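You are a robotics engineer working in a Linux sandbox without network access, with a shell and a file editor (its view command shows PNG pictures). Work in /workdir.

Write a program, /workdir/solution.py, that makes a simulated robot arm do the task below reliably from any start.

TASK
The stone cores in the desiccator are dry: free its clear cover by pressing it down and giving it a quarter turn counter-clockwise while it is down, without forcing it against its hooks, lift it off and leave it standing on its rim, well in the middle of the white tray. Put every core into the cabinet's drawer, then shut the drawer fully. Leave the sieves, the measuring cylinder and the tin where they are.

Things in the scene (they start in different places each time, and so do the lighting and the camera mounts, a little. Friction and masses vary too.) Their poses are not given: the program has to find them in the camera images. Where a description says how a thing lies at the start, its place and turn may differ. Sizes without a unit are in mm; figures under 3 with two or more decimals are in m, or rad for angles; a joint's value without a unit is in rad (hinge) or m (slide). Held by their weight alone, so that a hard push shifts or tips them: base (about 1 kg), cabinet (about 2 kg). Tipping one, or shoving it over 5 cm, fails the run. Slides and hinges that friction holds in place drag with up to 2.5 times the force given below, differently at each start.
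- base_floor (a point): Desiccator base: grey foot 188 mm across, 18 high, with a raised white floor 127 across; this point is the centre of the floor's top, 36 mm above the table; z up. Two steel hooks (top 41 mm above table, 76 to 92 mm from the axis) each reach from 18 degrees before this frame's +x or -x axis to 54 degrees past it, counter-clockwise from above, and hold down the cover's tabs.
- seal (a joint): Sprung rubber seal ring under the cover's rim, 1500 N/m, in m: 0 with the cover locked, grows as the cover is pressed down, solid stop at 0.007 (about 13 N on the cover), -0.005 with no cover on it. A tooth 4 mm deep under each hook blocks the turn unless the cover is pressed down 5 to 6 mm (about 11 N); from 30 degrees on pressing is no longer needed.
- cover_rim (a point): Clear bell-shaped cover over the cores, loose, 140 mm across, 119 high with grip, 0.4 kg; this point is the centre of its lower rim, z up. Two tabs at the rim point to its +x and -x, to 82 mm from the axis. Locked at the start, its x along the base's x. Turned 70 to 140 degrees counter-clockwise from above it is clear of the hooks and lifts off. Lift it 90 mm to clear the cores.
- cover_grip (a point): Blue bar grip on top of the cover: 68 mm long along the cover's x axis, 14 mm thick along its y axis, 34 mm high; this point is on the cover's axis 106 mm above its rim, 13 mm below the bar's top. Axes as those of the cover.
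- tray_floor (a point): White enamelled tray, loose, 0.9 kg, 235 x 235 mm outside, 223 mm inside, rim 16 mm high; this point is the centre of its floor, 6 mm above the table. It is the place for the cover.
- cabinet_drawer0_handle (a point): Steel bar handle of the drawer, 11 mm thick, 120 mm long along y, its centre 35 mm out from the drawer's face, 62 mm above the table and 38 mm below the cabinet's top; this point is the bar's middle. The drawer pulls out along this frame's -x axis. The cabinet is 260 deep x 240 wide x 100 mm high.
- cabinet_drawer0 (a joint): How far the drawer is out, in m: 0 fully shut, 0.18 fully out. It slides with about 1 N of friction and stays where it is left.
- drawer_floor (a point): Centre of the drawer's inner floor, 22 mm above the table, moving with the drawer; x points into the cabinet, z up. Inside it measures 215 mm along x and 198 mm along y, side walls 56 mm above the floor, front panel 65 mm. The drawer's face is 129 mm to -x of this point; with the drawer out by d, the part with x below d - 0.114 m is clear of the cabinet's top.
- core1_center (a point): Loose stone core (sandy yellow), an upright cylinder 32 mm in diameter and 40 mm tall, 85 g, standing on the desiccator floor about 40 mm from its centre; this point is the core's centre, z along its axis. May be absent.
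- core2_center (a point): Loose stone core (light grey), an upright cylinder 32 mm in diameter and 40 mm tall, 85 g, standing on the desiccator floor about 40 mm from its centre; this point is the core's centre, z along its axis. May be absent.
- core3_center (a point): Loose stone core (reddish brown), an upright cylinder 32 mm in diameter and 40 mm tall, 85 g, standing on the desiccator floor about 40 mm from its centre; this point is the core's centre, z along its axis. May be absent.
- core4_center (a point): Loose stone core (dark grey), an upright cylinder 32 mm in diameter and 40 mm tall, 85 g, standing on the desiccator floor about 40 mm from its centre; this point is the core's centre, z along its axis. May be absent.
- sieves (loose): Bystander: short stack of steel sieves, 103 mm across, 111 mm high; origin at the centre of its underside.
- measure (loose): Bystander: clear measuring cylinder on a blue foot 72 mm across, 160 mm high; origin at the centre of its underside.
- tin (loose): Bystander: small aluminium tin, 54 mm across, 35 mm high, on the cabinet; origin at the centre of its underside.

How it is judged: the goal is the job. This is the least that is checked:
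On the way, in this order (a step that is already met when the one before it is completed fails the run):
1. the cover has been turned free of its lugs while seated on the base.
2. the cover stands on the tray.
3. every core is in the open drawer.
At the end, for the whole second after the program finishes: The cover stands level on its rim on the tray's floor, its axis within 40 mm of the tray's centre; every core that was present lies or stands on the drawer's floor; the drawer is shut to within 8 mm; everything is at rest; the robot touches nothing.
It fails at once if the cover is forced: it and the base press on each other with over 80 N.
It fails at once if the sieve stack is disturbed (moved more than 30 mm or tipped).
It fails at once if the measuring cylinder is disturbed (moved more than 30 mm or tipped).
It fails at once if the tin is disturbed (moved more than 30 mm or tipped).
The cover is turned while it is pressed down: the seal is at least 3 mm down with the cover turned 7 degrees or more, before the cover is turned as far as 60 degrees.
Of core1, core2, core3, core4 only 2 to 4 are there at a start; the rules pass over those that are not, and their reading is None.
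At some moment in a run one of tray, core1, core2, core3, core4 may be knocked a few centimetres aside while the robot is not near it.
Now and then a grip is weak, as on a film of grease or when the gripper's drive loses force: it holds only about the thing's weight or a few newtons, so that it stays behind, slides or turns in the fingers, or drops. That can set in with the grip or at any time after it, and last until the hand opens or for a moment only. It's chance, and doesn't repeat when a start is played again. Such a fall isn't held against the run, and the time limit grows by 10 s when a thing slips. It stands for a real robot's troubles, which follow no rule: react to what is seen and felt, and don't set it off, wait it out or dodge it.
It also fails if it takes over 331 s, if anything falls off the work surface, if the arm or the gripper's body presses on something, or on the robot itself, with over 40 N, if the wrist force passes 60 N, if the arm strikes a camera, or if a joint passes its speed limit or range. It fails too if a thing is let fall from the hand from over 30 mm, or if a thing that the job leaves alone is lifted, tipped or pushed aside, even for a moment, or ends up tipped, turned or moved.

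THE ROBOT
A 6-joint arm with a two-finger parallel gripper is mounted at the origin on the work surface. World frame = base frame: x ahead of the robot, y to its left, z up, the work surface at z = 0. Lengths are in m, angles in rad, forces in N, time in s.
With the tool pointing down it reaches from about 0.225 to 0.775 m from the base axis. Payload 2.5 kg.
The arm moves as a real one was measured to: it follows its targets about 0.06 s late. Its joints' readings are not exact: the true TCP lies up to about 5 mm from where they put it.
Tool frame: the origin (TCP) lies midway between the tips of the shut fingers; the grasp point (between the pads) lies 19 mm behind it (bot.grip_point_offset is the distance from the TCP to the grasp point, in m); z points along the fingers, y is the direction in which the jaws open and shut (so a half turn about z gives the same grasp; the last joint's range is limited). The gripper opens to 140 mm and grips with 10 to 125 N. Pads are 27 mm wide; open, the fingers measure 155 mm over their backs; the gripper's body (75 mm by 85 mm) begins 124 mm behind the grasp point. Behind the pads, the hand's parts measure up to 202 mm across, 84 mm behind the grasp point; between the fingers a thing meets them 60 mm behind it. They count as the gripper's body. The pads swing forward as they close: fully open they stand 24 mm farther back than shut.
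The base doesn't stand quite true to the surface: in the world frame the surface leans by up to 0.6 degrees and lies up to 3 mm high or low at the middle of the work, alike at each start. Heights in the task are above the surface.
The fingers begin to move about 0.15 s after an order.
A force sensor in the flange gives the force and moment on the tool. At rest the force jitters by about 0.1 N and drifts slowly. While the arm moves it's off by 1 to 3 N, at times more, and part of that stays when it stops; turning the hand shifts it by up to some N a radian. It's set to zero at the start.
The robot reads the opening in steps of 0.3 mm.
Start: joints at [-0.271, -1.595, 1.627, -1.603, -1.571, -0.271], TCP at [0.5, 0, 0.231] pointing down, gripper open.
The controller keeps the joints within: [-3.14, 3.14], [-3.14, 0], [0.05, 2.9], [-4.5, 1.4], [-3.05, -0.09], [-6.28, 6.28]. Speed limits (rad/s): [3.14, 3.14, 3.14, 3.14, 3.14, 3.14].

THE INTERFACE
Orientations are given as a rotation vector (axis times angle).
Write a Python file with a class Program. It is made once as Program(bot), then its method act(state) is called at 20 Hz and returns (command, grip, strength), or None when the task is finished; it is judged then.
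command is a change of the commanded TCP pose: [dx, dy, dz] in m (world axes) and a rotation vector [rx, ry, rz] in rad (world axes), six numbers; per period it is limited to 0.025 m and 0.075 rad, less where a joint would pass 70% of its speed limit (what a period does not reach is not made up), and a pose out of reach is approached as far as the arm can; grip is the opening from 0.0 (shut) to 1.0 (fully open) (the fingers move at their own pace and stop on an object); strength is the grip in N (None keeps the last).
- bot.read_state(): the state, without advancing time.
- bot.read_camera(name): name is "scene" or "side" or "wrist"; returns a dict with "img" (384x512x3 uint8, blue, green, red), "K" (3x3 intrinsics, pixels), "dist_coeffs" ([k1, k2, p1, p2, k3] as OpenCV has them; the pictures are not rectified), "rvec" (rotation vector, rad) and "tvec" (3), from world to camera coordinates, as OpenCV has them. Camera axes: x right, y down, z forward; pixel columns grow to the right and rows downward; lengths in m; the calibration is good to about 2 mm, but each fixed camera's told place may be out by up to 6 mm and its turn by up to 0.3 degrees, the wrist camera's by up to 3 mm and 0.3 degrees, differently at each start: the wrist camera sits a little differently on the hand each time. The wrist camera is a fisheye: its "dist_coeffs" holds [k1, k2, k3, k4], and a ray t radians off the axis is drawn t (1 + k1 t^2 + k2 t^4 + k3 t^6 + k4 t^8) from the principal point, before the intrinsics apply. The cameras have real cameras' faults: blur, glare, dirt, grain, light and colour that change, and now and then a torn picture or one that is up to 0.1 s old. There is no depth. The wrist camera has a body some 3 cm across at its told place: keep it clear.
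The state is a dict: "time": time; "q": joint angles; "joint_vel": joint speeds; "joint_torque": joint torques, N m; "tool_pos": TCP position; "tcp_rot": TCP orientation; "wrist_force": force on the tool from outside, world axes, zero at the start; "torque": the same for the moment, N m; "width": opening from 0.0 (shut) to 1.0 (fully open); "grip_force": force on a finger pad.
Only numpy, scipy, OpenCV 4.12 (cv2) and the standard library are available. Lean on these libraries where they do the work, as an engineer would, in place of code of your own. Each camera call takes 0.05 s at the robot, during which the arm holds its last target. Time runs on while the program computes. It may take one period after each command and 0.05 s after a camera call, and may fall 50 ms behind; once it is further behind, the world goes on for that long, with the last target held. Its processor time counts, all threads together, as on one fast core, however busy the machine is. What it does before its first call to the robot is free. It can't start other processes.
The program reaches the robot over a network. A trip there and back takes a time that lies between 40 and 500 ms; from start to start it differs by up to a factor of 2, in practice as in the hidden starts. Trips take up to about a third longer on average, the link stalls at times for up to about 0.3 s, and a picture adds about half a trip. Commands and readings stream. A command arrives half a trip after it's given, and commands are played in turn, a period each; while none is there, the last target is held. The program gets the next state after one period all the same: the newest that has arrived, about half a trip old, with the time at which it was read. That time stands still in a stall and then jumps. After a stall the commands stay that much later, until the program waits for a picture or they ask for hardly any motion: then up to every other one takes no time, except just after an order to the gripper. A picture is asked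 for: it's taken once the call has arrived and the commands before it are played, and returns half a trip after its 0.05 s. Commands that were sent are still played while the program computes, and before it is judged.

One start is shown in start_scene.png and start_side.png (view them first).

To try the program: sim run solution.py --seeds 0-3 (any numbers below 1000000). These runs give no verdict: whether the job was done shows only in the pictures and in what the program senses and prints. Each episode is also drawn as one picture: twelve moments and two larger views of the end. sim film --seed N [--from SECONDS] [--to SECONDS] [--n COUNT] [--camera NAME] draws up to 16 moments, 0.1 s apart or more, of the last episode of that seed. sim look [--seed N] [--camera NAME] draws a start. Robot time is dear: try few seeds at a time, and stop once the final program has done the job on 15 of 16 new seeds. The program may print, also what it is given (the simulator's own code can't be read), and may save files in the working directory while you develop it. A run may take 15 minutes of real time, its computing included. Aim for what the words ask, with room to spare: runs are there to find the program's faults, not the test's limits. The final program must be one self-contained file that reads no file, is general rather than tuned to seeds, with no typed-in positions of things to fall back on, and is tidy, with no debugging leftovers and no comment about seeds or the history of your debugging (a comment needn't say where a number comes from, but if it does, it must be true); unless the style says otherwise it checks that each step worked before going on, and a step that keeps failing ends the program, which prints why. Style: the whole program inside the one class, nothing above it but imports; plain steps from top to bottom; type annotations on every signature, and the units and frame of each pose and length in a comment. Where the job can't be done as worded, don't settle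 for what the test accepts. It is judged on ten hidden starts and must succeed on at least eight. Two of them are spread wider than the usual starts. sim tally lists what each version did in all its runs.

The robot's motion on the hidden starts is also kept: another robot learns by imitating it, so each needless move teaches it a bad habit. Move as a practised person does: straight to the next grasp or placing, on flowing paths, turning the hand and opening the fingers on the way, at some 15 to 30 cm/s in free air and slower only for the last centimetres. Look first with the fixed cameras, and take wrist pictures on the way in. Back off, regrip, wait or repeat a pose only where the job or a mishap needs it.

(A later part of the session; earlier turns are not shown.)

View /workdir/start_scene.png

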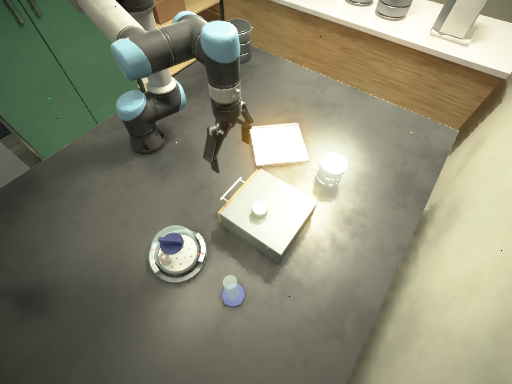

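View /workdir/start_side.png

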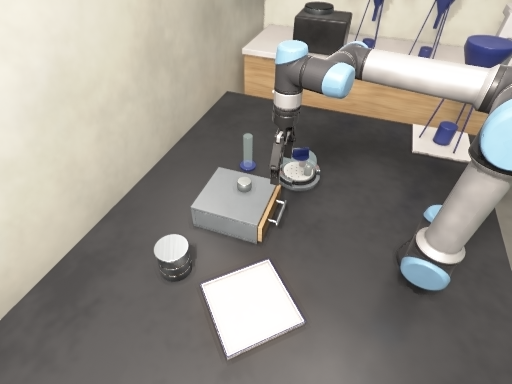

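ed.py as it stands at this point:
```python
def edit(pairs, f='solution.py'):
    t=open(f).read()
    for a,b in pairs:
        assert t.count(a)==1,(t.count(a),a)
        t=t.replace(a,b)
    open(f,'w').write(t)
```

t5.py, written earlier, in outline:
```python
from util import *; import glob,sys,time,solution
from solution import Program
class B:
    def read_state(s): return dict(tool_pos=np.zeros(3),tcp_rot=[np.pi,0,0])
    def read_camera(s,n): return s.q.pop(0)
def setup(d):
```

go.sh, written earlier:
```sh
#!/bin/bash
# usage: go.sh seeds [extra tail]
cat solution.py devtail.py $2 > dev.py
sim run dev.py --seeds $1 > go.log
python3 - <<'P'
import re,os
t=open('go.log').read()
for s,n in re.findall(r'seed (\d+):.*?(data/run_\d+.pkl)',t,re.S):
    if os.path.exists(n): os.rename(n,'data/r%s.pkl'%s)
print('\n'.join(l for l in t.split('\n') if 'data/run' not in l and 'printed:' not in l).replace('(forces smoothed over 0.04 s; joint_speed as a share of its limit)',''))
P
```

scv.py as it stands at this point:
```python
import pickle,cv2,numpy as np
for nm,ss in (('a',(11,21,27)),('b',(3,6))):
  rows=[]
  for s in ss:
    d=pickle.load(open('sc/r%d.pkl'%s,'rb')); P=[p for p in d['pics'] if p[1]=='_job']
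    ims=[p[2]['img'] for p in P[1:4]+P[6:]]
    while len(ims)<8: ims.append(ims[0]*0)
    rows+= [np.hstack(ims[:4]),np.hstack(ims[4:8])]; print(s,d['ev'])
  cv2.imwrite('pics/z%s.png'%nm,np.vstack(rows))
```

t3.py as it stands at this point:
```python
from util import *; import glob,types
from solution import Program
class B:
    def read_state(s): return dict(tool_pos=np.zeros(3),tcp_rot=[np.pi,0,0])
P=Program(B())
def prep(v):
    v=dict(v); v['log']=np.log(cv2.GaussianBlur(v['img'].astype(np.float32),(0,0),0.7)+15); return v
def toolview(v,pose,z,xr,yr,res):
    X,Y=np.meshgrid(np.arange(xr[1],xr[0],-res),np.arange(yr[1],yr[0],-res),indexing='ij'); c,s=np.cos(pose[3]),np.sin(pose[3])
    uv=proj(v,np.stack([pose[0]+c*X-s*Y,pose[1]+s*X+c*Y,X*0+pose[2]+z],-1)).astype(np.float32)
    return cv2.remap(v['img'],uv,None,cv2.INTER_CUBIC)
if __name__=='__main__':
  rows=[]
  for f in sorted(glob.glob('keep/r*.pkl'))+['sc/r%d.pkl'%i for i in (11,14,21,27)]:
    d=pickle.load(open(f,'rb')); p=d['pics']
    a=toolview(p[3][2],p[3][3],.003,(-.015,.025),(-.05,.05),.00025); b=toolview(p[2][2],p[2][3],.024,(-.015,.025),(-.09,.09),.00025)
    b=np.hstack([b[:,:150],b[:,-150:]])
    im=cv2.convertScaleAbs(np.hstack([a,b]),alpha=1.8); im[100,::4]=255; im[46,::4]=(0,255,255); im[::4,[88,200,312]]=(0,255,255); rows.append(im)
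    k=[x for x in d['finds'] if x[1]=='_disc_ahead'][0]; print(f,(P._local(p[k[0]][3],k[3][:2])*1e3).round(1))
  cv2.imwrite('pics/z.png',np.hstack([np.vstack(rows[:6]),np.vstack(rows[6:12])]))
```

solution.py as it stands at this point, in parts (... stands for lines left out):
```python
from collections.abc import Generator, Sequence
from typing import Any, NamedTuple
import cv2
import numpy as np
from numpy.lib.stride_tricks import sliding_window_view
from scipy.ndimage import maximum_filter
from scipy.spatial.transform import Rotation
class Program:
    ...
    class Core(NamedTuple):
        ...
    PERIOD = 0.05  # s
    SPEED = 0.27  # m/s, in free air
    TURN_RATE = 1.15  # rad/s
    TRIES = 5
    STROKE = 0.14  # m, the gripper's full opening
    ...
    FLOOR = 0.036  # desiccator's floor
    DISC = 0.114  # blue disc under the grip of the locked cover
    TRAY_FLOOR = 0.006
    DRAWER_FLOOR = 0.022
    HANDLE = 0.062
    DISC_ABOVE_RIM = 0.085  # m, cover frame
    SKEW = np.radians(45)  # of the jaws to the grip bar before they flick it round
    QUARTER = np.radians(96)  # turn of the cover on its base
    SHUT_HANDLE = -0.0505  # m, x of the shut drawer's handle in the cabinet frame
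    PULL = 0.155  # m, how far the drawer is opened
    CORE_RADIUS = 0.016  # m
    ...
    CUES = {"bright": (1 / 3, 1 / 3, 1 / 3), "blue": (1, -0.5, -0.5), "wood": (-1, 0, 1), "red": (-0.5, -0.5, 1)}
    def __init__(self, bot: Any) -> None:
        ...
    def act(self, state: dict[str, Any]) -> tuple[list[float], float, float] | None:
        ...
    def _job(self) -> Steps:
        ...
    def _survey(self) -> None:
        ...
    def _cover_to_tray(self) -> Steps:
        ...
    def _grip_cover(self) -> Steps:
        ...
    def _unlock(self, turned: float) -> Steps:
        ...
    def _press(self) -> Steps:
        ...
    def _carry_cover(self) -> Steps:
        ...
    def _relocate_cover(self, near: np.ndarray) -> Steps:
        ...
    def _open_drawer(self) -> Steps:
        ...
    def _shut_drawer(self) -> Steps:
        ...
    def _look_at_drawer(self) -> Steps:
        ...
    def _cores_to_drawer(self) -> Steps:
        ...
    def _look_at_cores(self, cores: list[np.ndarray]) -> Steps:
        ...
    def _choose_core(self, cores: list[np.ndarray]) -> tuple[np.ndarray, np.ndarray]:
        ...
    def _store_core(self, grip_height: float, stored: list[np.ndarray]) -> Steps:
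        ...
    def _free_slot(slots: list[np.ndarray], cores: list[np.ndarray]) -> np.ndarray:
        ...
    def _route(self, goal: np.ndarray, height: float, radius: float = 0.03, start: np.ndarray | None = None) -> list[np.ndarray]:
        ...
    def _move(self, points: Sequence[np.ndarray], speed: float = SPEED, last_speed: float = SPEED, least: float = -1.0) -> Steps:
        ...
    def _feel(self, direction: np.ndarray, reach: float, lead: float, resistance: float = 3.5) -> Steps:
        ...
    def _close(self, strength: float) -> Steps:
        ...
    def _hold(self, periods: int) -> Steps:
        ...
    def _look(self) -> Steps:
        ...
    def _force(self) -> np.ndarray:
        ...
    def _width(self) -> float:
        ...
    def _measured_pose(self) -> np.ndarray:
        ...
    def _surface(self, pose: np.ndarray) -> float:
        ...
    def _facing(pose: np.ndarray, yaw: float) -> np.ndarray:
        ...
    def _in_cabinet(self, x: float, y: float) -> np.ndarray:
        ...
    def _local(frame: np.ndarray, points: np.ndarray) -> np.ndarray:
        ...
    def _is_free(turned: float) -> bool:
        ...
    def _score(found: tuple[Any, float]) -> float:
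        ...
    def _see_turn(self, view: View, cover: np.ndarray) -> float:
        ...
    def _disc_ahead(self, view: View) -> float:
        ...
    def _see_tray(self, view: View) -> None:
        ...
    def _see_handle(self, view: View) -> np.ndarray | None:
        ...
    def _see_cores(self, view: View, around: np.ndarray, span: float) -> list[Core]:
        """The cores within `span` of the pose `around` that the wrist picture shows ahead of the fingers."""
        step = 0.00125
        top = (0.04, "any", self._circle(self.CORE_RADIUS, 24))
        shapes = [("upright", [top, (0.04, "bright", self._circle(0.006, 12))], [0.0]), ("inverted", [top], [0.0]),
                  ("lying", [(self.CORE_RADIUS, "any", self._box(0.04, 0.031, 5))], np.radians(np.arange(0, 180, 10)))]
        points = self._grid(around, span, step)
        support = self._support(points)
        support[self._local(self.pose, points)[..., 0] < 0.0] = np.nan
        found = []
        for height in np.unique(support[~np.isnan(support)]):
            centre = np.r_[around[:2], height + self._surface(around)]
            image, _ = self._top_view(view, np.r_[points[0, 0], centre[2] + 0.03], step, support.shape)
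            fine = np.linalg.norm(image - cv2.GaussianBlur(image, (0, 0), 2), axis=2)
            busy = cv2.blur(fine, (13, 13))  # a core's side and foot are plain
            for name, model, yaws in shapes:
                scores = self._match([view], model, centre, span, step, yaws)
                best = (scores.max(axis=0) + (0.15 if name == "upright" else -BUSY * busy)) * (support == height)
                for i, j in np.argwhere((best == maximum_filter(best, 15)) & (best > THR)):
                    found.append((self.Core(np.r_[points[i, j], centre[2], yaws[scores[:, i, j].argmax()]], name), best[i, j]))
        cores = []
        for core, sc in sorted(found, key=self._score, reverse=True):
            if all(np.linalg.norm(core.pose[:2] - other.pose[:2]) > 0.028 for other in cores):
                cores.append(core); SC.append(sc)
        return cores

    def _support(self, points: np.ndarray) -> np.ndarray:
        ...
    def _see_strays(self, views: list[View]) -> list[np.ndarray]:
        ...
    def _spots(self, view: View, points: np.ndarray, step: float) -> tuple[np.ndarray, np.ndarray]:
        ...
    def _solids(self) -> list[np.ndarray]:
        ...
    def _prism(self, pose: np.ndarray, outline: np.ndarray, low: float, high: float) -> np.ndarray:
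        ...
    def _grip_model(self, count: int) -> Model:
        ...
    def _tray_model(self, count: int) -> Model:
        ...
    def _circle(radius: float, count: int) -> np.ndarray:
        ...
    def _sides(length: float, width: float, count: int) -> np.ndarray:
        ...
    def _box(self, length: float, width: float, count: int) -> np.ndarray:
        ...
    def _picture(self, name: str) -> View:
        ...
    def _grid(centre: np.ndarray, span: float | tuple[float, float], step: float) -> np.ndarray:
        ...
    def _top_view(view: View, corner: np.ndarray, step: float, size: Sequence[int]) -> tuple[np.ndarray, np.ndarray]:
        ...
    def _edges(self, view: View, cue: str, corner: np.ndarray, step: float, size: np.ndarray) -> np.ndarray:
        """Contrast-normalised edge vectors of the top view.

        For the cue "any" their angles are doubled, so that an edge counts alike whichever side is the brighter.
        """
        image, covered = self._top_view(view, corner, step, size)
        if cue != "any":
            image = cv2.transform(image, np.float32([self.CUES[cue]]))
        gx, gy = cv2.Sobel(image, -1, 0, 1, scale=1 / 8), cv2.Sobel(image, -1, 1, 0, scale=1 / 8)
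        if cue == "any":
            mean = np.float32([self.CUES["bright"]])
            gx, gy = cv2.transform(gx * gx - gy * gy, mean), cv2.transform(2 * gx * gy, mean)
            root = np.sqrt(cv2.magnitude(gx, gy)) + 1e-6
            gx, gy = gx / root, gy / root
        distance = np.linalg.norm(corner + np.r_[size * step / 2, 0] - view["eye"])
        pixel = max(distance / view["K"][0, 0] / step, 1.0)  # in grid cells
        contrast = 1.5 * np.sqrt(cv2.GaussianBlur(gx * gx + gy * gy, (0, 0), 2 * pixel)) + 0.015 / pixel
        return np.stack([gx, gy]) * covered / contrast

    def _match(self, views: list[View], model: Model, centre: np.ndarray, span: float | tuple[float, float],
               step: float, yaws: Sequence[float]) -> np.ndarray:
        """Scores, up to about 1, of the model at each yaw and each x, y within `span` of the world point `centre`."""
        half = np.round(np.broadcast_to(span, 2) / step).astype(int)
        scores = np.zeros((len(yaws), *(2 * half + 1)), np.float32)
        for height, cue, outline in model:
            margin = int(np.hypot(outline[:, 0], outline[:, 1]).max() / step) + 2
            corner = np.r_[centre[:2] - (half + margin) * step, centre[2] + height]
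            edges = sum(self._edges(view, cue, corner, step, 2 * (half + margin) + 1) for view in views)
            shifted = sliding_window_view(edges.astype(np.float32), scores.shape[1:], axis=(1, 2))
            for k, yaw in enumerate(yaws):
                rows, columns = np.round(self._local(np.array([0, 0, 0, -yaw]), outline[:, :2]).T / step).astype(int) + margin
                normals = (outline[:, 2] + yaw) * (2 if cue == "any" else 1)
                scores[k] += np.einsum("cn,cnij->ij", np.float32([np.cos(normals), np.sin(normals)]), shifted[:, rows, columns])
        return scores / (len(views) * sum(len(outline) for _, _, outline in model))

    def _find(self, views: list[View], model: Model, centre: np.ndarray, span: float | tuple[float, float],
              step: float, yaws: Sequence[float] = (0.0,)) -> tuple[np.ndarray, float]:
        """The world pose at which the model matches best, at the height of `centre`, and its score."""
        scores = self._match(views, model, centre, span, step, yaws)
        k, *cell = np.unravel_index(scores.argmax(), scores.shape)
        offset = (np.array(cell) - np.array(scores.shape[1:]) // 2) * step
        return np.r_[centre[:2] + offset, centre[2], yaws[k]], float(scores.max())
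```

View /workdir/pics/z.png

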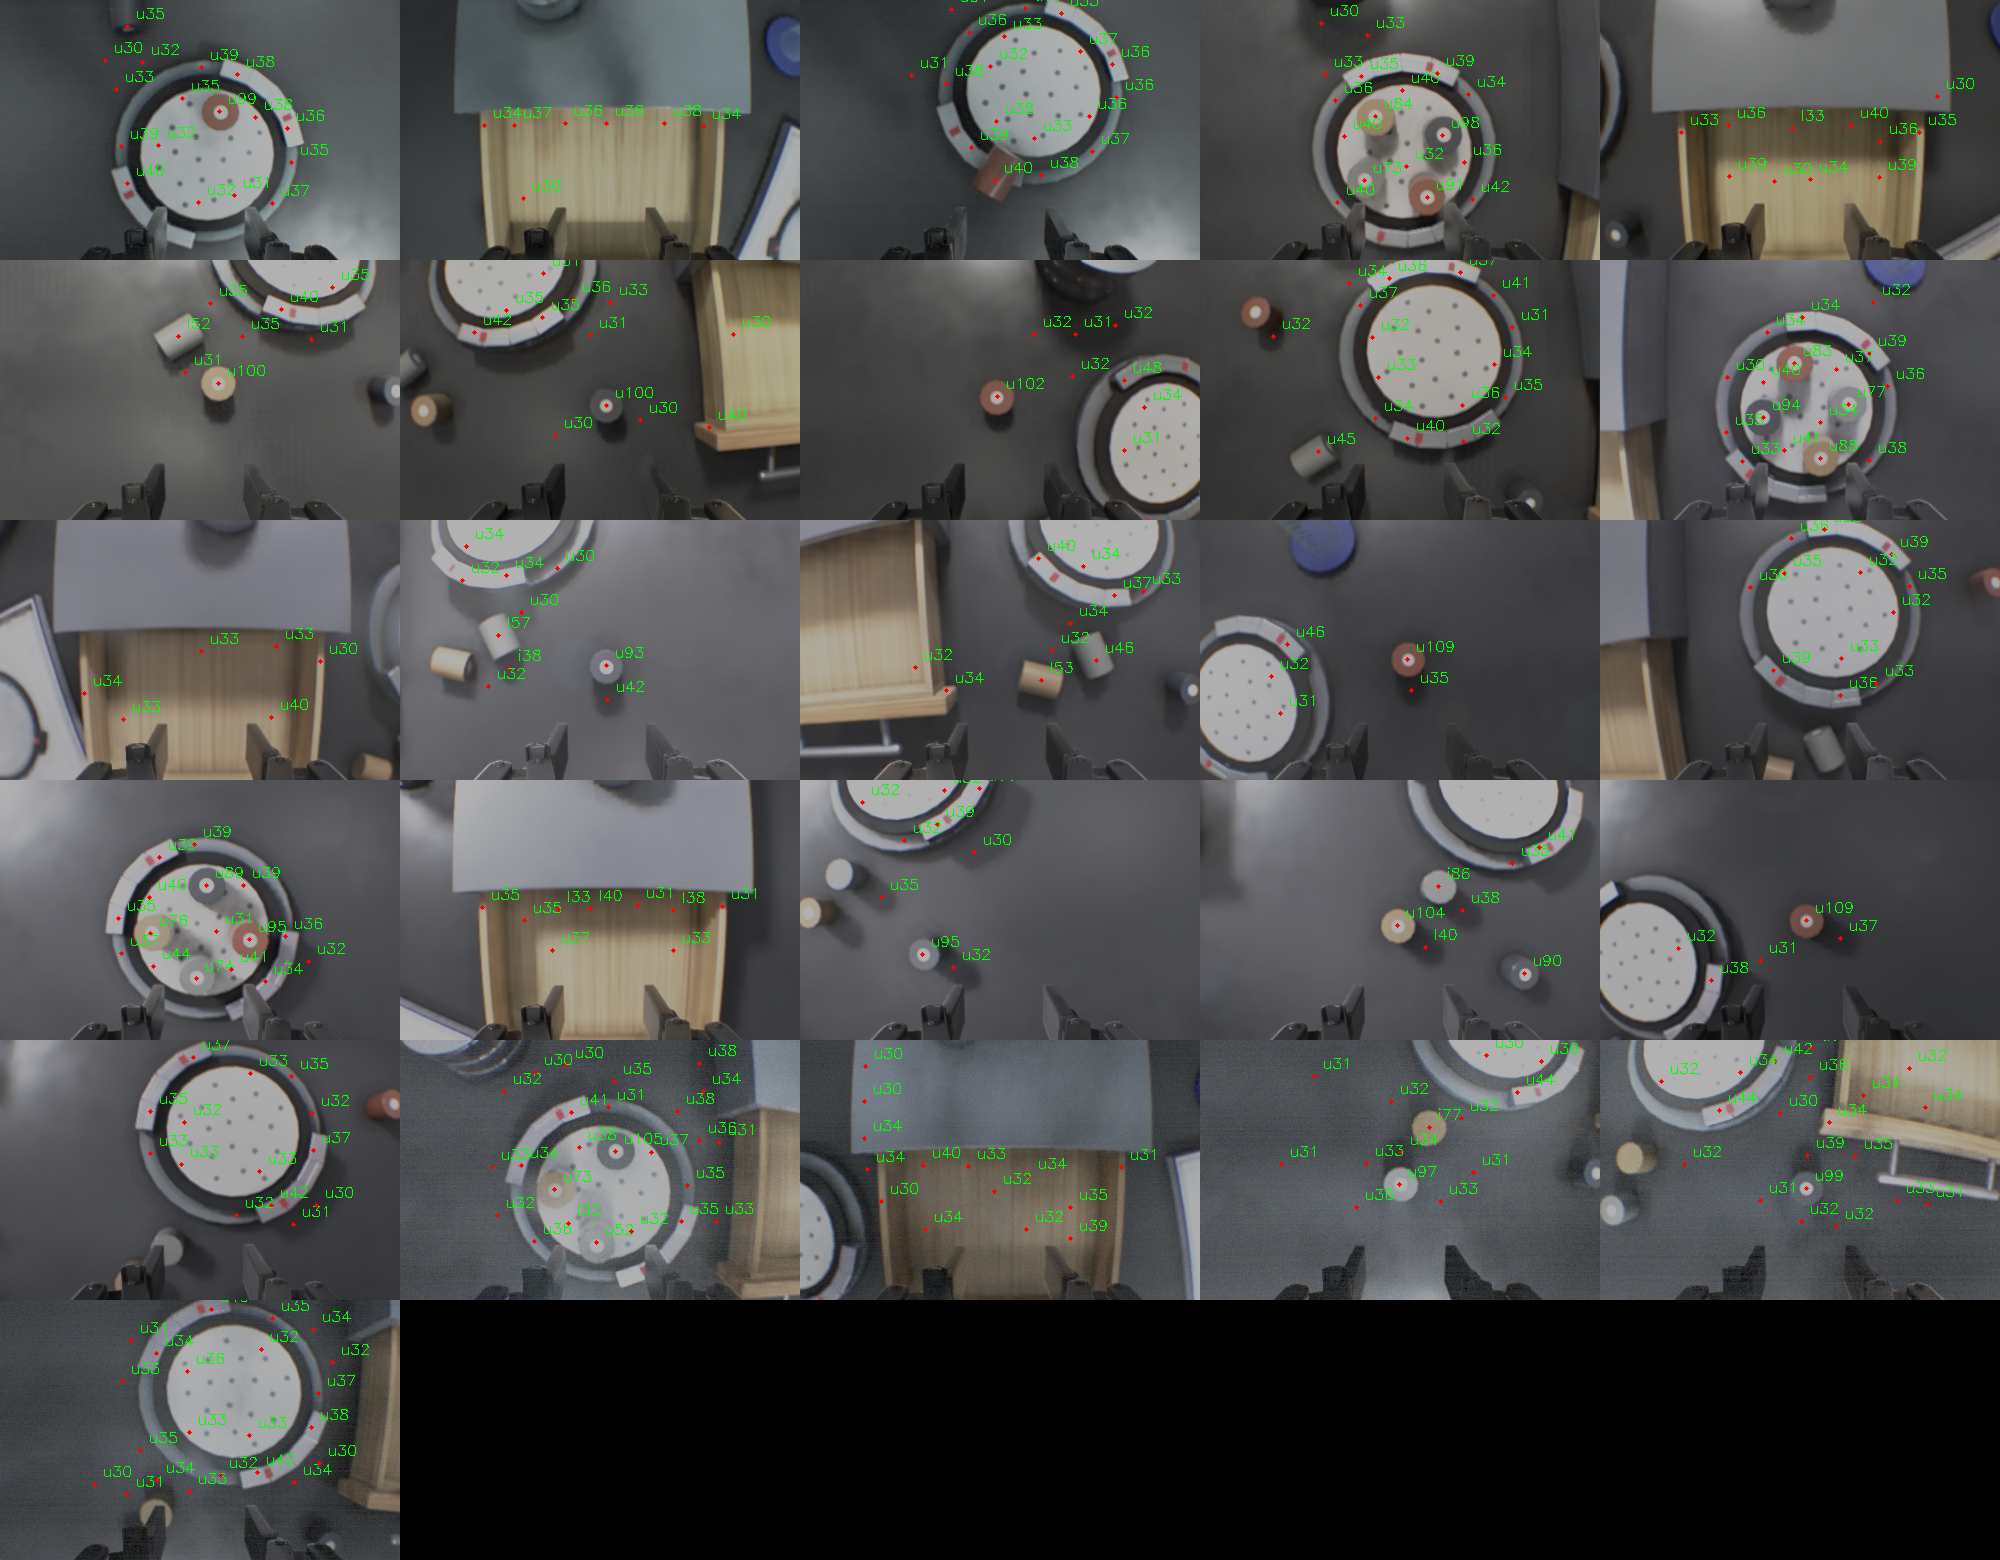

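```bash
cd /workdir; cat > scatter.py <<'E'
SC=[];BUSY=4;THR=.55;STHR=3;FLO=.0005
_Q=Program
class Program(_Q):
    def _see_cores(s,*a): return [c.pose for c in _P._see_cores(s,*a)]
    def _job(s):
        s._survey()
        yield from s._cover_to_tray()
        yield from s._open_drawer()
        rng=np.random.default_rng(int(abs(s.base[1])*1e4))
        cores=yield from s._look_at_cores([])
        sg=np.sign(s.base[1]); b=s.base.copy()
        spots=[b[:2]+[-.17,sg*.1], b[:2]+[-.16,-sg*.06], b[:2]+[0.0,sg*.17], b[:2]+[-.02,0.0]]
        if len(cores)<4: spots[len(cores)-1]=b[:2]+[-.04,0.0]
        used=[]
        for k in range(len(cores)):
            core,grasp=s._choose_core(cores); cores=[c for c in cores if c is not core]
            s.opening=.054
            yield from s._move([np.r_[s.pose[:2],.12,s.pose[3]],grasp+[0,0,.06,0],grasp]); yield from s._close(20)
            p=spots[k]; used.append(p)
            yield from s._move([s.pose+[0,0,.07,0],np.r_[p,.125,rng.uniform(-1,1)],np.r_[p,.04+.036*(len(cores)==0),s.pose[3]]])
            s.tilt=[.07]*12; yield from s._hold(14); s.opening=.054; yield from s._hold(6); s.tilt=[-.07]*12
            yield from s._move([s.pose+[0,0,.07,0]],speed=.12)
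        yield from s._move([np.r_[s.pose[:2],.14,s.pose[3]],s._in_cabinet(-.08,0)+[0,0,.14,0]]); yield from s._look(); s._picture('scene'); s._picture('side')
        yield from s._move([np.r_[b[0]-.09,b[1],.15,0]]); yield from s._look()
        for p in used[:-1]:
            yield from s._move([np.r_[p-[.06,0],.13,0]]); yield from s._look()
    tilt=[]
    def hook(s,r,st):
        if s.tilt:
            a=s.tilt.pop(); r[0][3]=-np.sin(s.pose[3])*a*-1; r[0][4]=np.cos(s.pose[3])*a*-1
        return r
E
./go.sh 0,2,22,28 scatter.py | grep -v drawn; mkdir -p sd; for s in 0 2 22 28; do mv data/r$s.pkl sd/; done
python3 - <<'E'
import pickle,cv2,numpy as np
rows=[]
for s in (0,2,22,28):
    d=pickle.load(open('sd/r%d.pkl'%s,'rb')); P=[p for p in d['pics'] if p[1]=='_job']
    ims=[p[2]['img'][:300,56:456] for p in P[1:]]
    while len(ims)<6: ims.append(np.zeros((300,400,3),np.uint8))
    rows+= [np.hstack(ims[:6])]; print(s,d['ev'])
cv2.imwrite('pics/z.png',np.vstack(rows))
E
```

View /workdir/pics/z.png

```text
seed 0: stopped at 30.00 s: the force at the wrist passed 60 N (30.0 s, 0.06 s of it while the program computed)
  peaks : {'wrist_N': 61.42, 'joint_speed': 0.58}
seed 2: ran (45.13 s, 0.07 s of it while the program computed)
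  peaks : {'wrist_N': 15.49, 'joint_speed': 0.7}
seed 22: ran (43.65 s, 0.12 s of it while the program computed)
  peaks : {'wrist_N': 18.39, 'joint_speed': 0.7}
seed 28: ran (40.01 s, 0.12 s of it while the program computed)
  peaks : {'wrist_N': 21.03, 'joint_speed': 0.7}
4 run

0 [(0.675, 'out 1.5'), (2.9667, 'turn -3'), (6.3167, 'turn 76'), (7.4, 'turn 96')]
2 [(0.625, 'out 2.9'), (2.8833, 'turn -2'), (6.15, 'turn 94')]
22 [(0.7083, 'out -2.0'), (2.6417, 'turn -1'), (6.3, 'turn 20'), (8.2417, 'turn 13'), (11.8, 'turn 55'), (13.1833, 'turn 96')]
28 [(0.9, 'out -2.5'), (3.275, 'turn -3'), (6.85, 'turn 61'), (8.2167, 'turn 90')]
```

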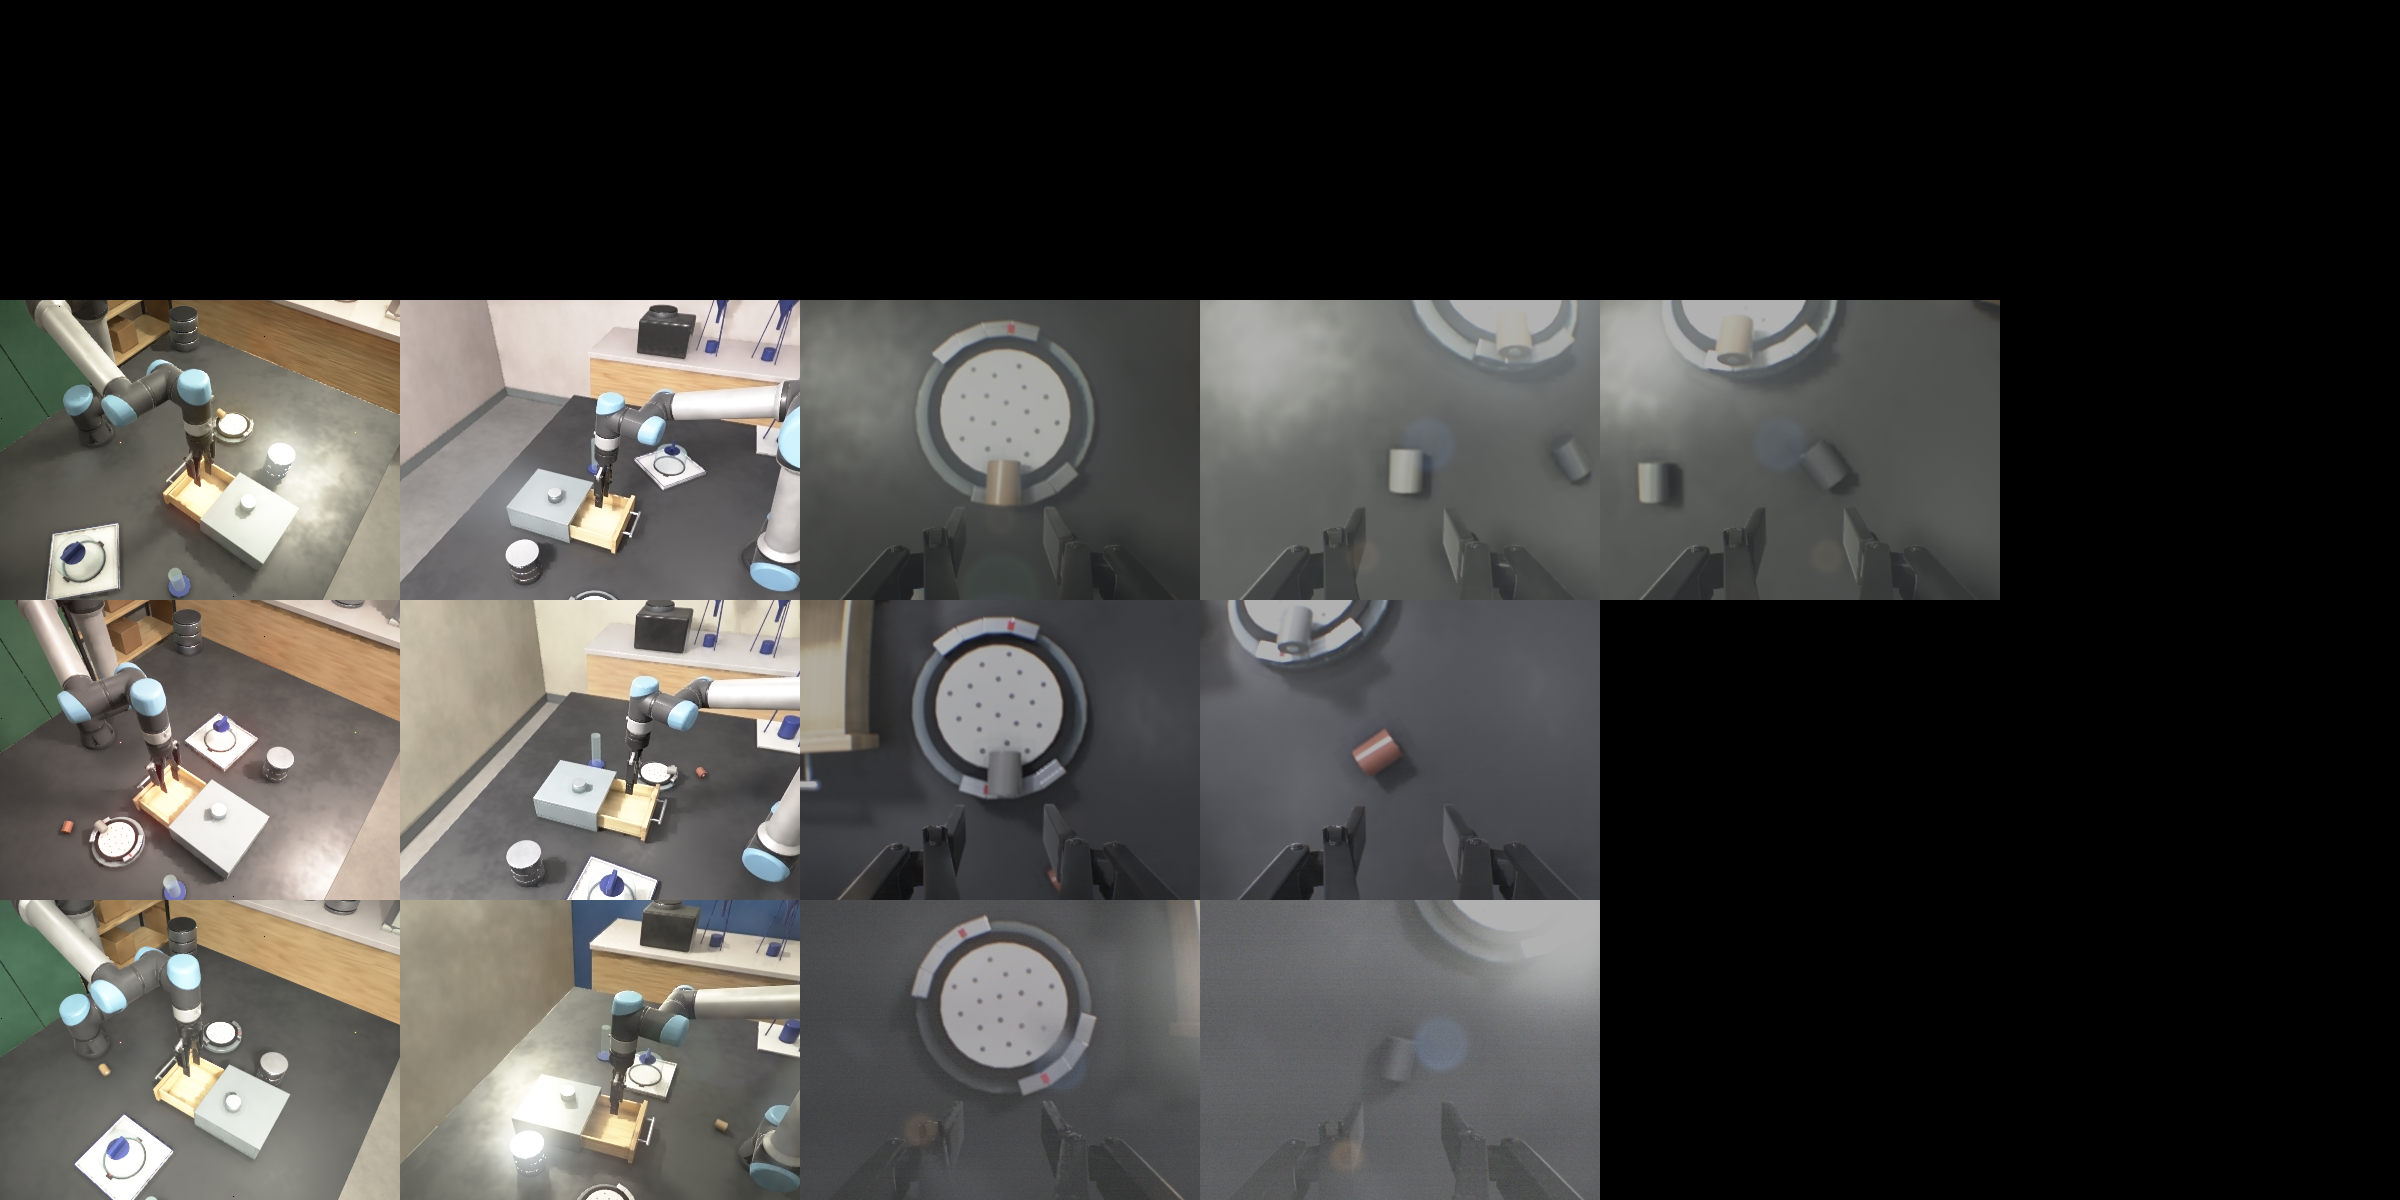

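```bash
cd /workdir; python3 - <<'E'
from ed import edit
t=open('solution.py').read()
a=t.index("        top = (0.04, "); b=t.index("        points = self._grid(around")
t=t[:a]+'''        ring = [(0.04, "any", quarter) for quarter in np.split(self._circle(self.CORE_RADIUS, 28), 4)]
        dot = [(0.04, "bright", self._circle(0.006, 12))]
        ends = [(0.029, "any", end) for end in np.split(self._sides(0.04, 0.024, 6), 2)]
        sides = [(0.016, "any", side) for side in np.split(self._box(0.036, WID, 6)[12:], 2)]
        yaws = np.radians(np.arange(0, 180, 10))
'''+t[b:]
a=t.index("            image, _ = self._top_view(view, np.r_[points[0, 0], centre"); b=t.index("        cores = []\n        for core, sc")
t=t[:a]+'''            standing = self._match([view], ring + dot, centre, span, step, [0.0])[:, 0]
            lying = self._match([view], ends + sides, centre, span, step, yaws)
            lying = (1-MW)*lying.mean(axis=0) + MW*lying.min(axis=0)
            for posture, scores in (("upright", (standing[:4].mean(axis=0) + standing[4]) / 2), ("lying", lying.max(axis=0)),
                                    ("inverted", (1-MW)*standing[:4].mean(axis=0) + MW*standing[:4].min(axis=0) - 0.1)):
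                scores = scores * (support == height)
                for i, j in np.argwhere((scores == maximum_filter(scores, 15)) & (scores > THR)):
                    found.append((self.Core(np.r_[points[i, j], centre[2], yaws[lying[:, i, j].argmax()]], posture), scores[i, j]))
'''+t[b:]
open('solution.py','w').write(t)
edit([
("scores = np.zeros((len(yaws), *(2 * half + 1)), np.float32)\n        for height, cue, outline in model:","scores = np.zeros((len(model), len(yaws), *(2 * half + 1)), np.float32)\n        for layer, (height, cue, outline) in zip(scores, model):"),
("scores.shape[1:], axis=(1, 2))","layer.shape[1:], axis=(1, 2))"),
('''scores[k] += np.einsum("cn,cnij->ij", np.float32([np.cos(normals), np.sin(normals)]), shifted[:, rows, columns])
        return scores / (len(views) * sum(len(outline) for _, _, outline in model))''','''layer[k] = np.einsum("cn,cnij->ij", np.float32([np.cos(normals), np.sin(normals)]), shifted[:, rows, columns])
            layer /= len(views) * len(outline)
        return scores'''),
("of the model at each yaw","of each layer at each yaw"),
("        scores = self._match(views, model, centre, span, step, yaws)\n","        weights = np.float32([len(outline) for _, _, outline in model])\n        scores = np.tensordot(weights / weights.sum(), self._match(views, model, centre, span, step, yaws), 1)\n"),
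("2 * pixel)) + 0.015 / pixel","RAD * pixel)) + FLOOR / pixel"),
])
E
cat > t6.py <<'E'
import sys; sys.argv+=['4']
from t5 import *
from multiprocessing import Pool
S=solution; S.WID=.031; S.MW=.5; S.RAD=2; S.FLOOR=.015; S.THR=.15
files=['sc/r%d.pkl'%i for i in (11,21,27,3,6)]+['sd/r%d.pkl'%i for i in (2,22,28)]+sorted(glob.glob('keep/r*.pkl'))
data=[]
for f in files:
    d=pickle.load(open(f,'rb')); P,pic=setup(d)
    for k,p in enumerate(d['pics']):
        if p[1] in('_look_at_cores',) or (p[1]=='_job' and p[0]=='wrist' and p[3][2]<.2):
            data.append((f,k,P,pic(p),p[3],P.base if p[1]=='_look_at_cores' else p[3]+[.07,0,0,0]))
def run(e):
    f,k,P,v,pose,c=e; P.pose=pose; S.SC.clear(); cs=P._see_cores(v,c,.11); return list(zip(cs,S.SC))
if __name__=='__main__':
  ims=[]
  for e in data:
    r=run(e); v=e[3]; im=v['img'].copy()
    print(len(ims),e[0],e[1],' '.join('%s%.2f'%(c.posture[0],s) for c,s in r[:6]))
    for c,s in r:
        if s<.28: continue
        p=c.pose[:3]+[0,0,.016 if c.posture=='lying' else .04]
        u=proj(v,p).astype(int); cv2.circle(im,tuple(u.tolist()),2,(0,0,255),-1); cv2.putText(im,'%s%.0f'%(c.posture[0],s*100),tuple((u+[8,-8]).tolist()),0,.5,(0,255,0))
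        if c.posture=='lying': a=np.array([np.cos(c.pose[3]),np.sin(c.pose[3]),0])*.02; cv2.line(im,*[tuple(proj(v,p+q).astype(int).tolist()) for q in (a,-a)],(0,0,255))
    cv2.putText(im,str(len(ims)),(120,20),0,.6,(0,255,255)); ims.append(im[:230,116:396])
  while len(ims)%7: ims.append(ims[0]*0)
  cv2.imwrite('pics/z.png',np.vstack([np.hstack(ims[i:i+7]) for i in range(0,len(ims),7)]))
E
python3 t6.py
```

View /workdir/pics/z.png

```text
0 sc/r11.pkl 10 u0.82 u0.31 u0.30 u0.29 l0.29 u0.28
1 sc/r11.pkl 11 u0.22 u0.22 u0.21 u0.20 u0.17 u0.16
2 sc/r11.pkl 17 l0.57 u0.31 u0.30 u0.29 u0.29 u0.27
3 sc/r21.pkl 7 u0.83 u0.78 u0.73 u0.65 u0.33 u0.32
4 sc/r21.pkl 8 l0.37 l0.36 l0.36 l0.32 u0.30 l0.28
5 sc/r21.pkl 14 u0.82 l0.74 u0.24 u0.24 u0.20 u0.19
6 sc/r21.pkl 15 u0.82 u0.28 u0.28 u0.25 l0.23 u0.20
7 sc/r21.pkl 16 u0.86 u0.33 u0.19 u0.18 l0.18 l0.17
8 sc/r21.pkl 17 l0.33 u0.31 u0.30 u0.28 u0.27 u0.27
9 sc/r27.pkl 11 u0.76 u0.74 u0.71 u0.65 u0.30 u0.30
10 sc/r27.pkl 12 u0.24 l0.22 u0.22 u0.21 l0.21 u0.19
11 sc/r27.pkl 18 u0.74 l0.71 l0.30 i0.23 u0.22 u0.20
12 sc/r27.pkl 19 l0.68 l0.50 u0.30 u0.26 u0.25 u0.22
13 sc/r27.pkl 20 u0.94 u0.35 i0.20 u0.19 l0.17 u0.17
14 sc/r27.pkl 21 u0.30 u0.30 u0.28 u0.26 u0.25 u0.25
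15 sc/r3.pkl 7 u0.80 u0.75 u0.64 u0.61 u0.34 u0.30
16 sc/r3.pkl 8 l0.32 l0.30 l0.29 l0.27 l0.24 u0.18
17 sc/r3.pkl 14 u0.76 u0.26 u0.23 u0.19 l0.17 l0.17
18 sc/r3.pkl 15 u0.86 i0.75 l0.38 l0.36 u0.25 u0.25
19 sc/r3.pkl 16 u0.93 l0.38 u0.27 u0.19 u0.18
20 sc/r3.pkl 17 u0.28 u0.27 u0.26 u0.24 u0.24 u0.23
21 sc/r6.pkl 7 u0.87 u0.62 u0.39 u0.27 u0.27 u0.26
22 sc/r6.pkl 8 u0.25 u0.25 u0.24 l0.23 l0.22 u0.22
23 sc/r6.pkl 14 u0.78 i0.66 l0.33 u0.32 l0.22 l0.21
24 sc/r6.pkl 15 u0.82 u0.30 l0.30 u0.28 l0.28 l0.25
25 sc/r6.pkl 16 u0.29 l0.28 u0.28 u0.27 u0.26 u0.26
26 sd/r2.pkl 7 u0.78 u0.66 u0.53 u0.35 u0.25 u0.24
27 sd/r2.pkl 8 l0.22 u0.21 u0.20 u0.20 u0.17 u0.15
28 sd/r2.pkl 11 l0.52 u0.33 u0.29 u0.26 u0.25 u0.25
29 sd/r2.pkl 12 l0.72 u0.22 u0.21 l0.17 u0.16
30 sd/r2.pkl 13 l0.53 u0.30 l0.26 u0.26 u0.19 u0.18
31 sd/r22.pkl 10 u0.81 u0.73 u0.35 l0.34 u0.32 u0.31
32 sd/r22.pkl 11 l0.48 l0.28 l0.26 u0.23 l0.23 u0.23
33 sd/r22.pkl 14 u0.35 l0.35 u0.32 u0.31 l0.30 u0.28
34 sd/r22.pkl 15 l0.67 u0.29 l0.26 u0.21 l0.18 u0.17
35 sd/r28.pkl 8 u0.71 u0.60 u0.25 u0.25 u0.24 u0.22
36 sd/r28.pkl 9 l0.31 l0.28 l0.27 u0.21 l0.19 l0.19
37 sd/r28.pkl 12 u0.29 u0.26 u0.24 u0.24 u0.24 l0.24
38 sd/r28.pkl 13 l0.41 l0.23 l0.17 u0.17 l0.17 l0.17
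39 keep/r1.pkl 8 u0.74 u0.74 u0.71 l0.32 u0.30 u0.29
40 keep/r1.pkl 10 u0.79 u0.77 u0.28 u0.28 l0.28 u0.26
41 keep/r1.pkl 12 u0.79 u0.32 u0.30 l0.27 u0.25 u0.24
42 keep/r2.pkl 7 u0.68 u0.67 u0.65 u0.39 u0.27 u0.25
43 keep/r2.pkl 9 u0.69 u0.63 u0.35 u0.30 u0.22 u0.21
44 keep/r2.pkl 11 u0.67 u0.34 u0.23 u0.23 u0.23 u0.22
45 keep/r3.pkl 7 u0.80 u0.75 u0.64 u0.61 u0.34 u0.30
46 keep/r3.pkl 9 u0.81 u0.68 u0.54 u0.30 u0.29 u0.28
47 keep/r3.pkl 11 u0.82 u0.52 u0.31 u0.28 u0.28 u0.28
48 keep/r4.pkl 7 u0.79 u0.78 u0.35 u0.32 u0.30 u0.27
49 keep/r4.pkl 9 u0.86 u0.28 u0.28 u0.27 u0.26 u0.25
50 keep/r5.pkl 8 u0.87 u0.80 u0.34 u0.29 u0.29 u0.28
51 keep/r5.pkl 10 u0.82 u0.32 u0.29 u0.28 u0.26 u0.26
52 keep/r6.pkl 7 u0.85 u0.64 u0.38 u0.27 u0.27 u0.26
53 keep/r6.pkl 9 u0.86 u0.61 u0.28 u0.27 u0.26 u0.26
54 keep/r6.pkl 11 u0.67 u0.27 u0.27 u0.27 l0.26 u0.23
55 keep/r7.pkl 8 u0.82 u0.76 u0.66 u0.45 u0.32 l0.32
56 keep/r7.pkl 9 u0.82 u0.77 u0.66 u0.64 l0.36 u0.33
57 keep/r7.pkl 11 u0.84 u0.68 u0.32 l0.30 u0.29 u0.27
58 keep/r7.pkl 13 u0.69 u0.28 l0.26 u0.25 u0.24 u0.24
59 keep/r8.pkl 7 u0.83 u0.73 u0.69 u0.35 u0.33 u0.31
60 keep/r8.pkl 8 u0.86 u0.77 u0.72 u0.62 l0.30 u0.30
61 keep/r8.pkl 10 u0.88 u0.83 u0.70 u0.29 u0.28 u0.27
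62 keep/r8.pkl 12 u0.82 u0.30 u0.27 u0.27 u0.25 u0.24
63 keep/r8.pkl 14 u0.81 u0.31 u0.30 l0.30 u0.27 u0.23
```

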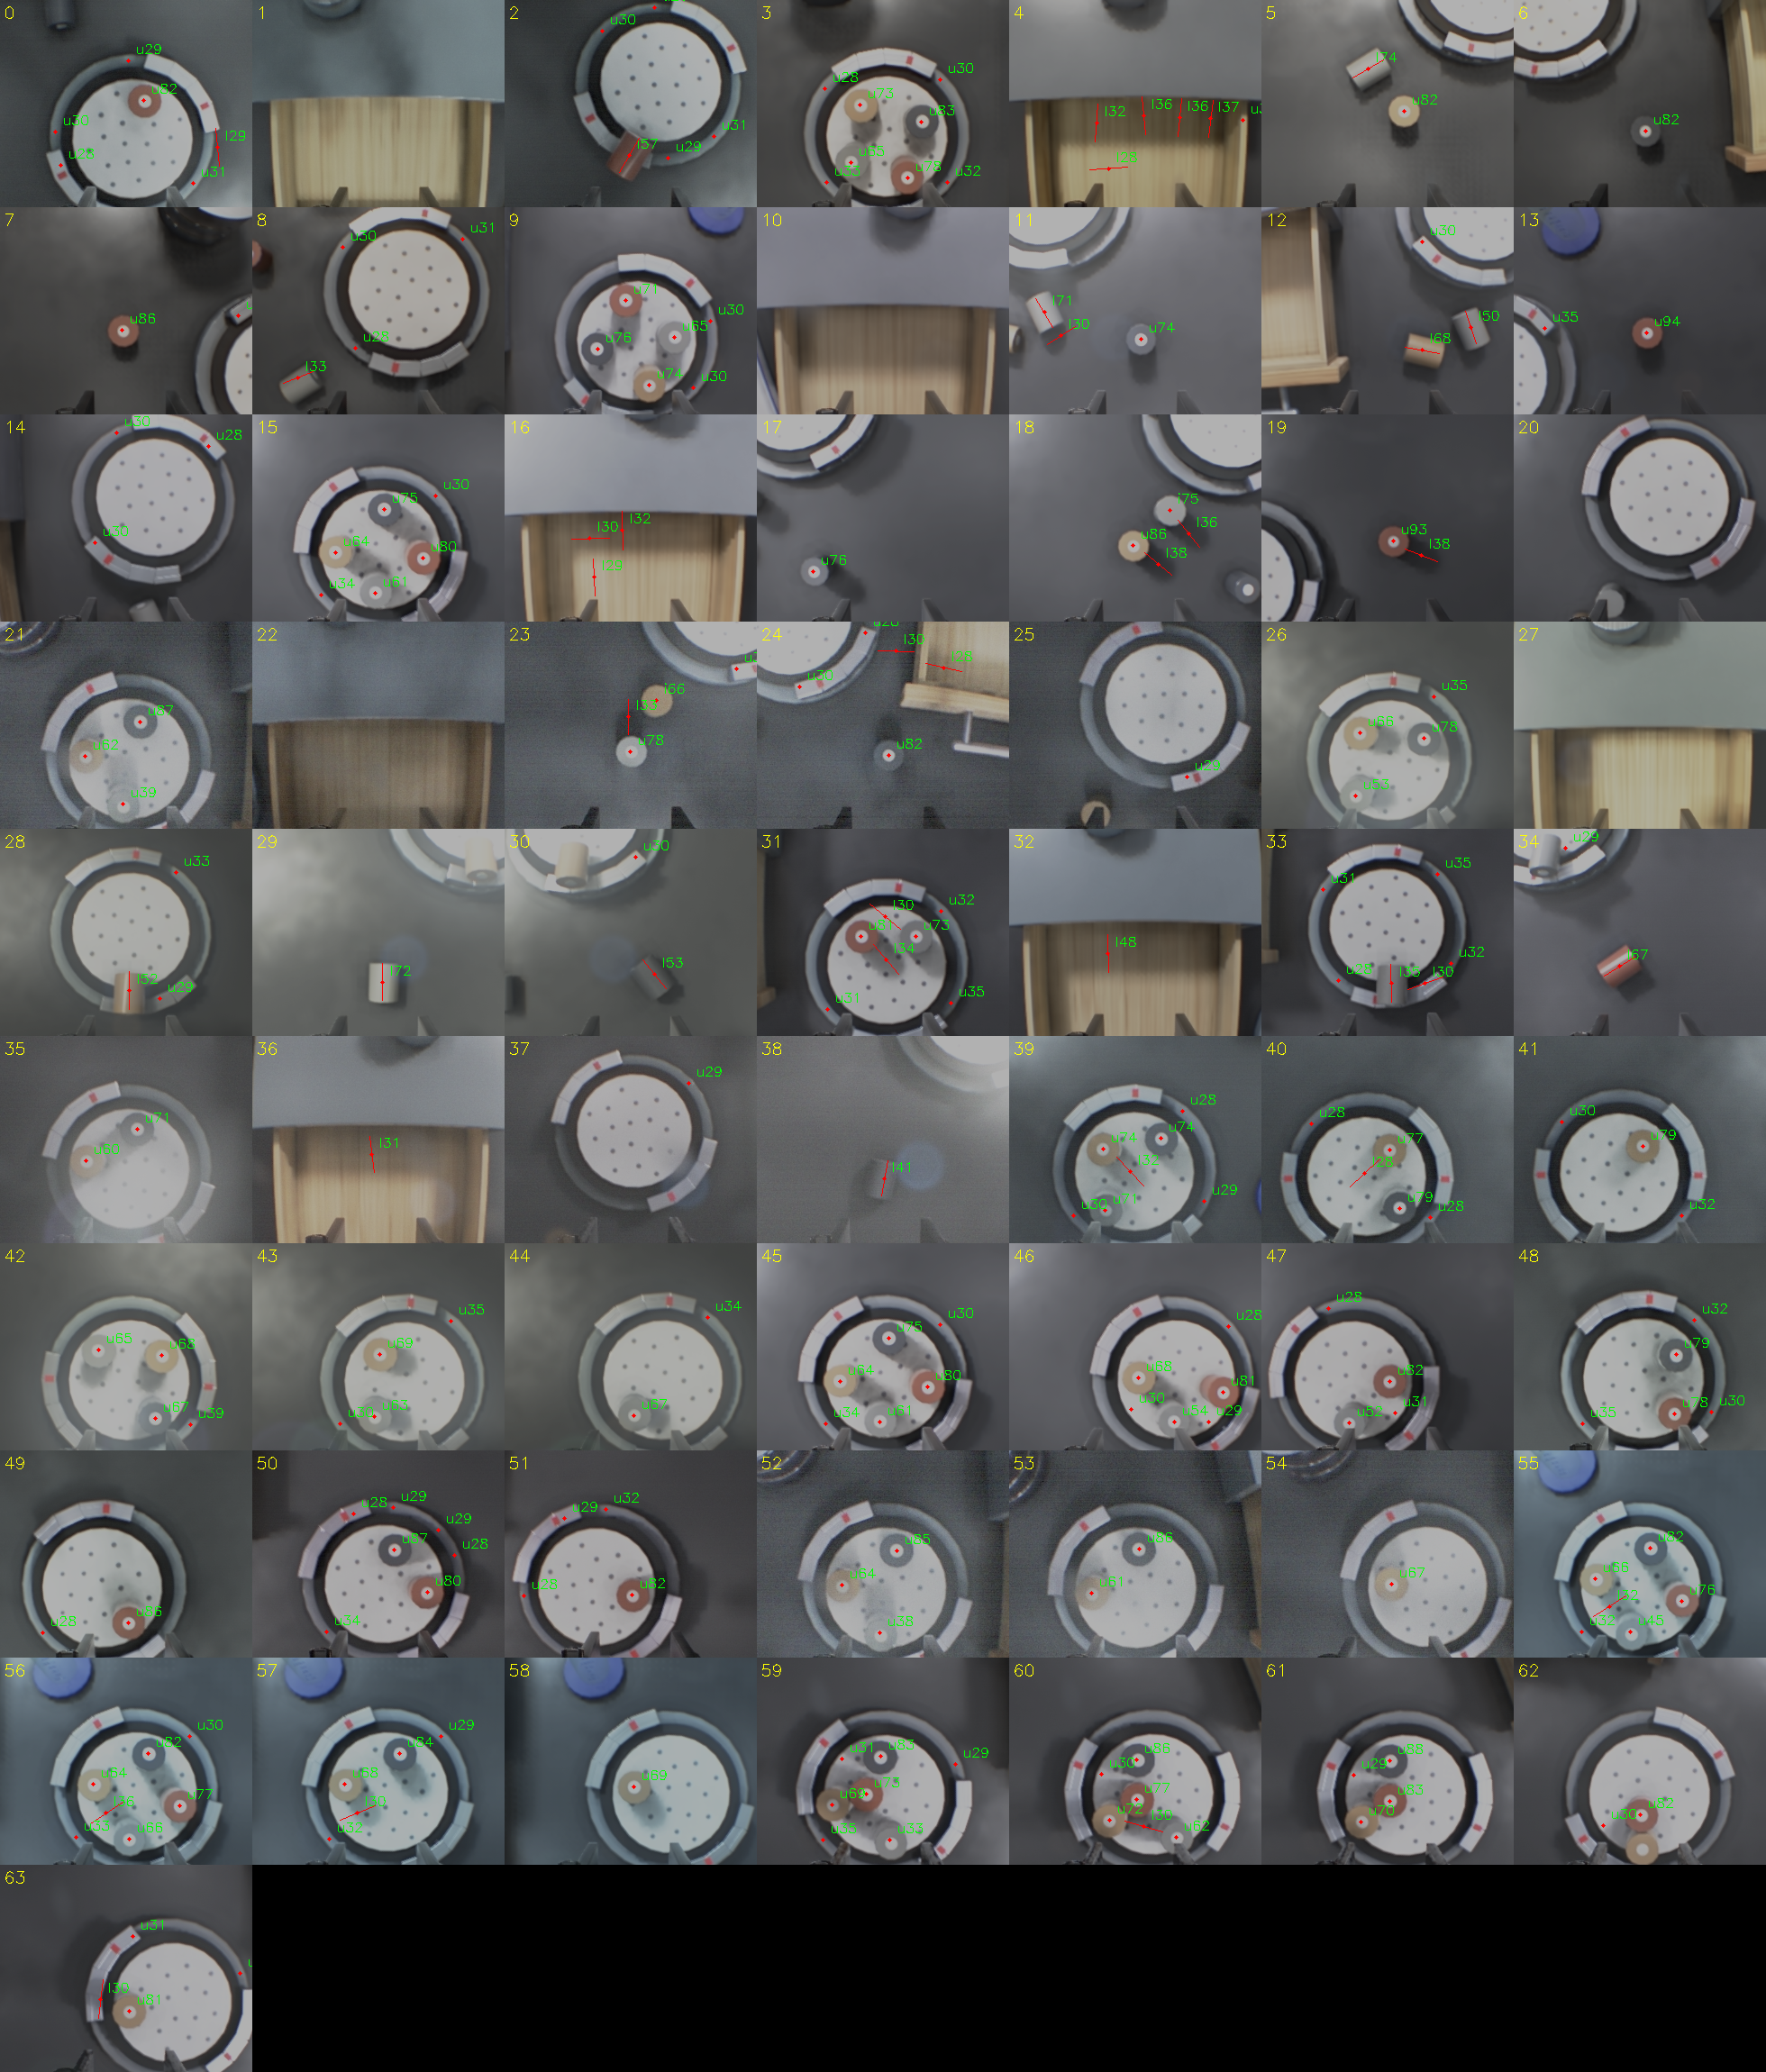

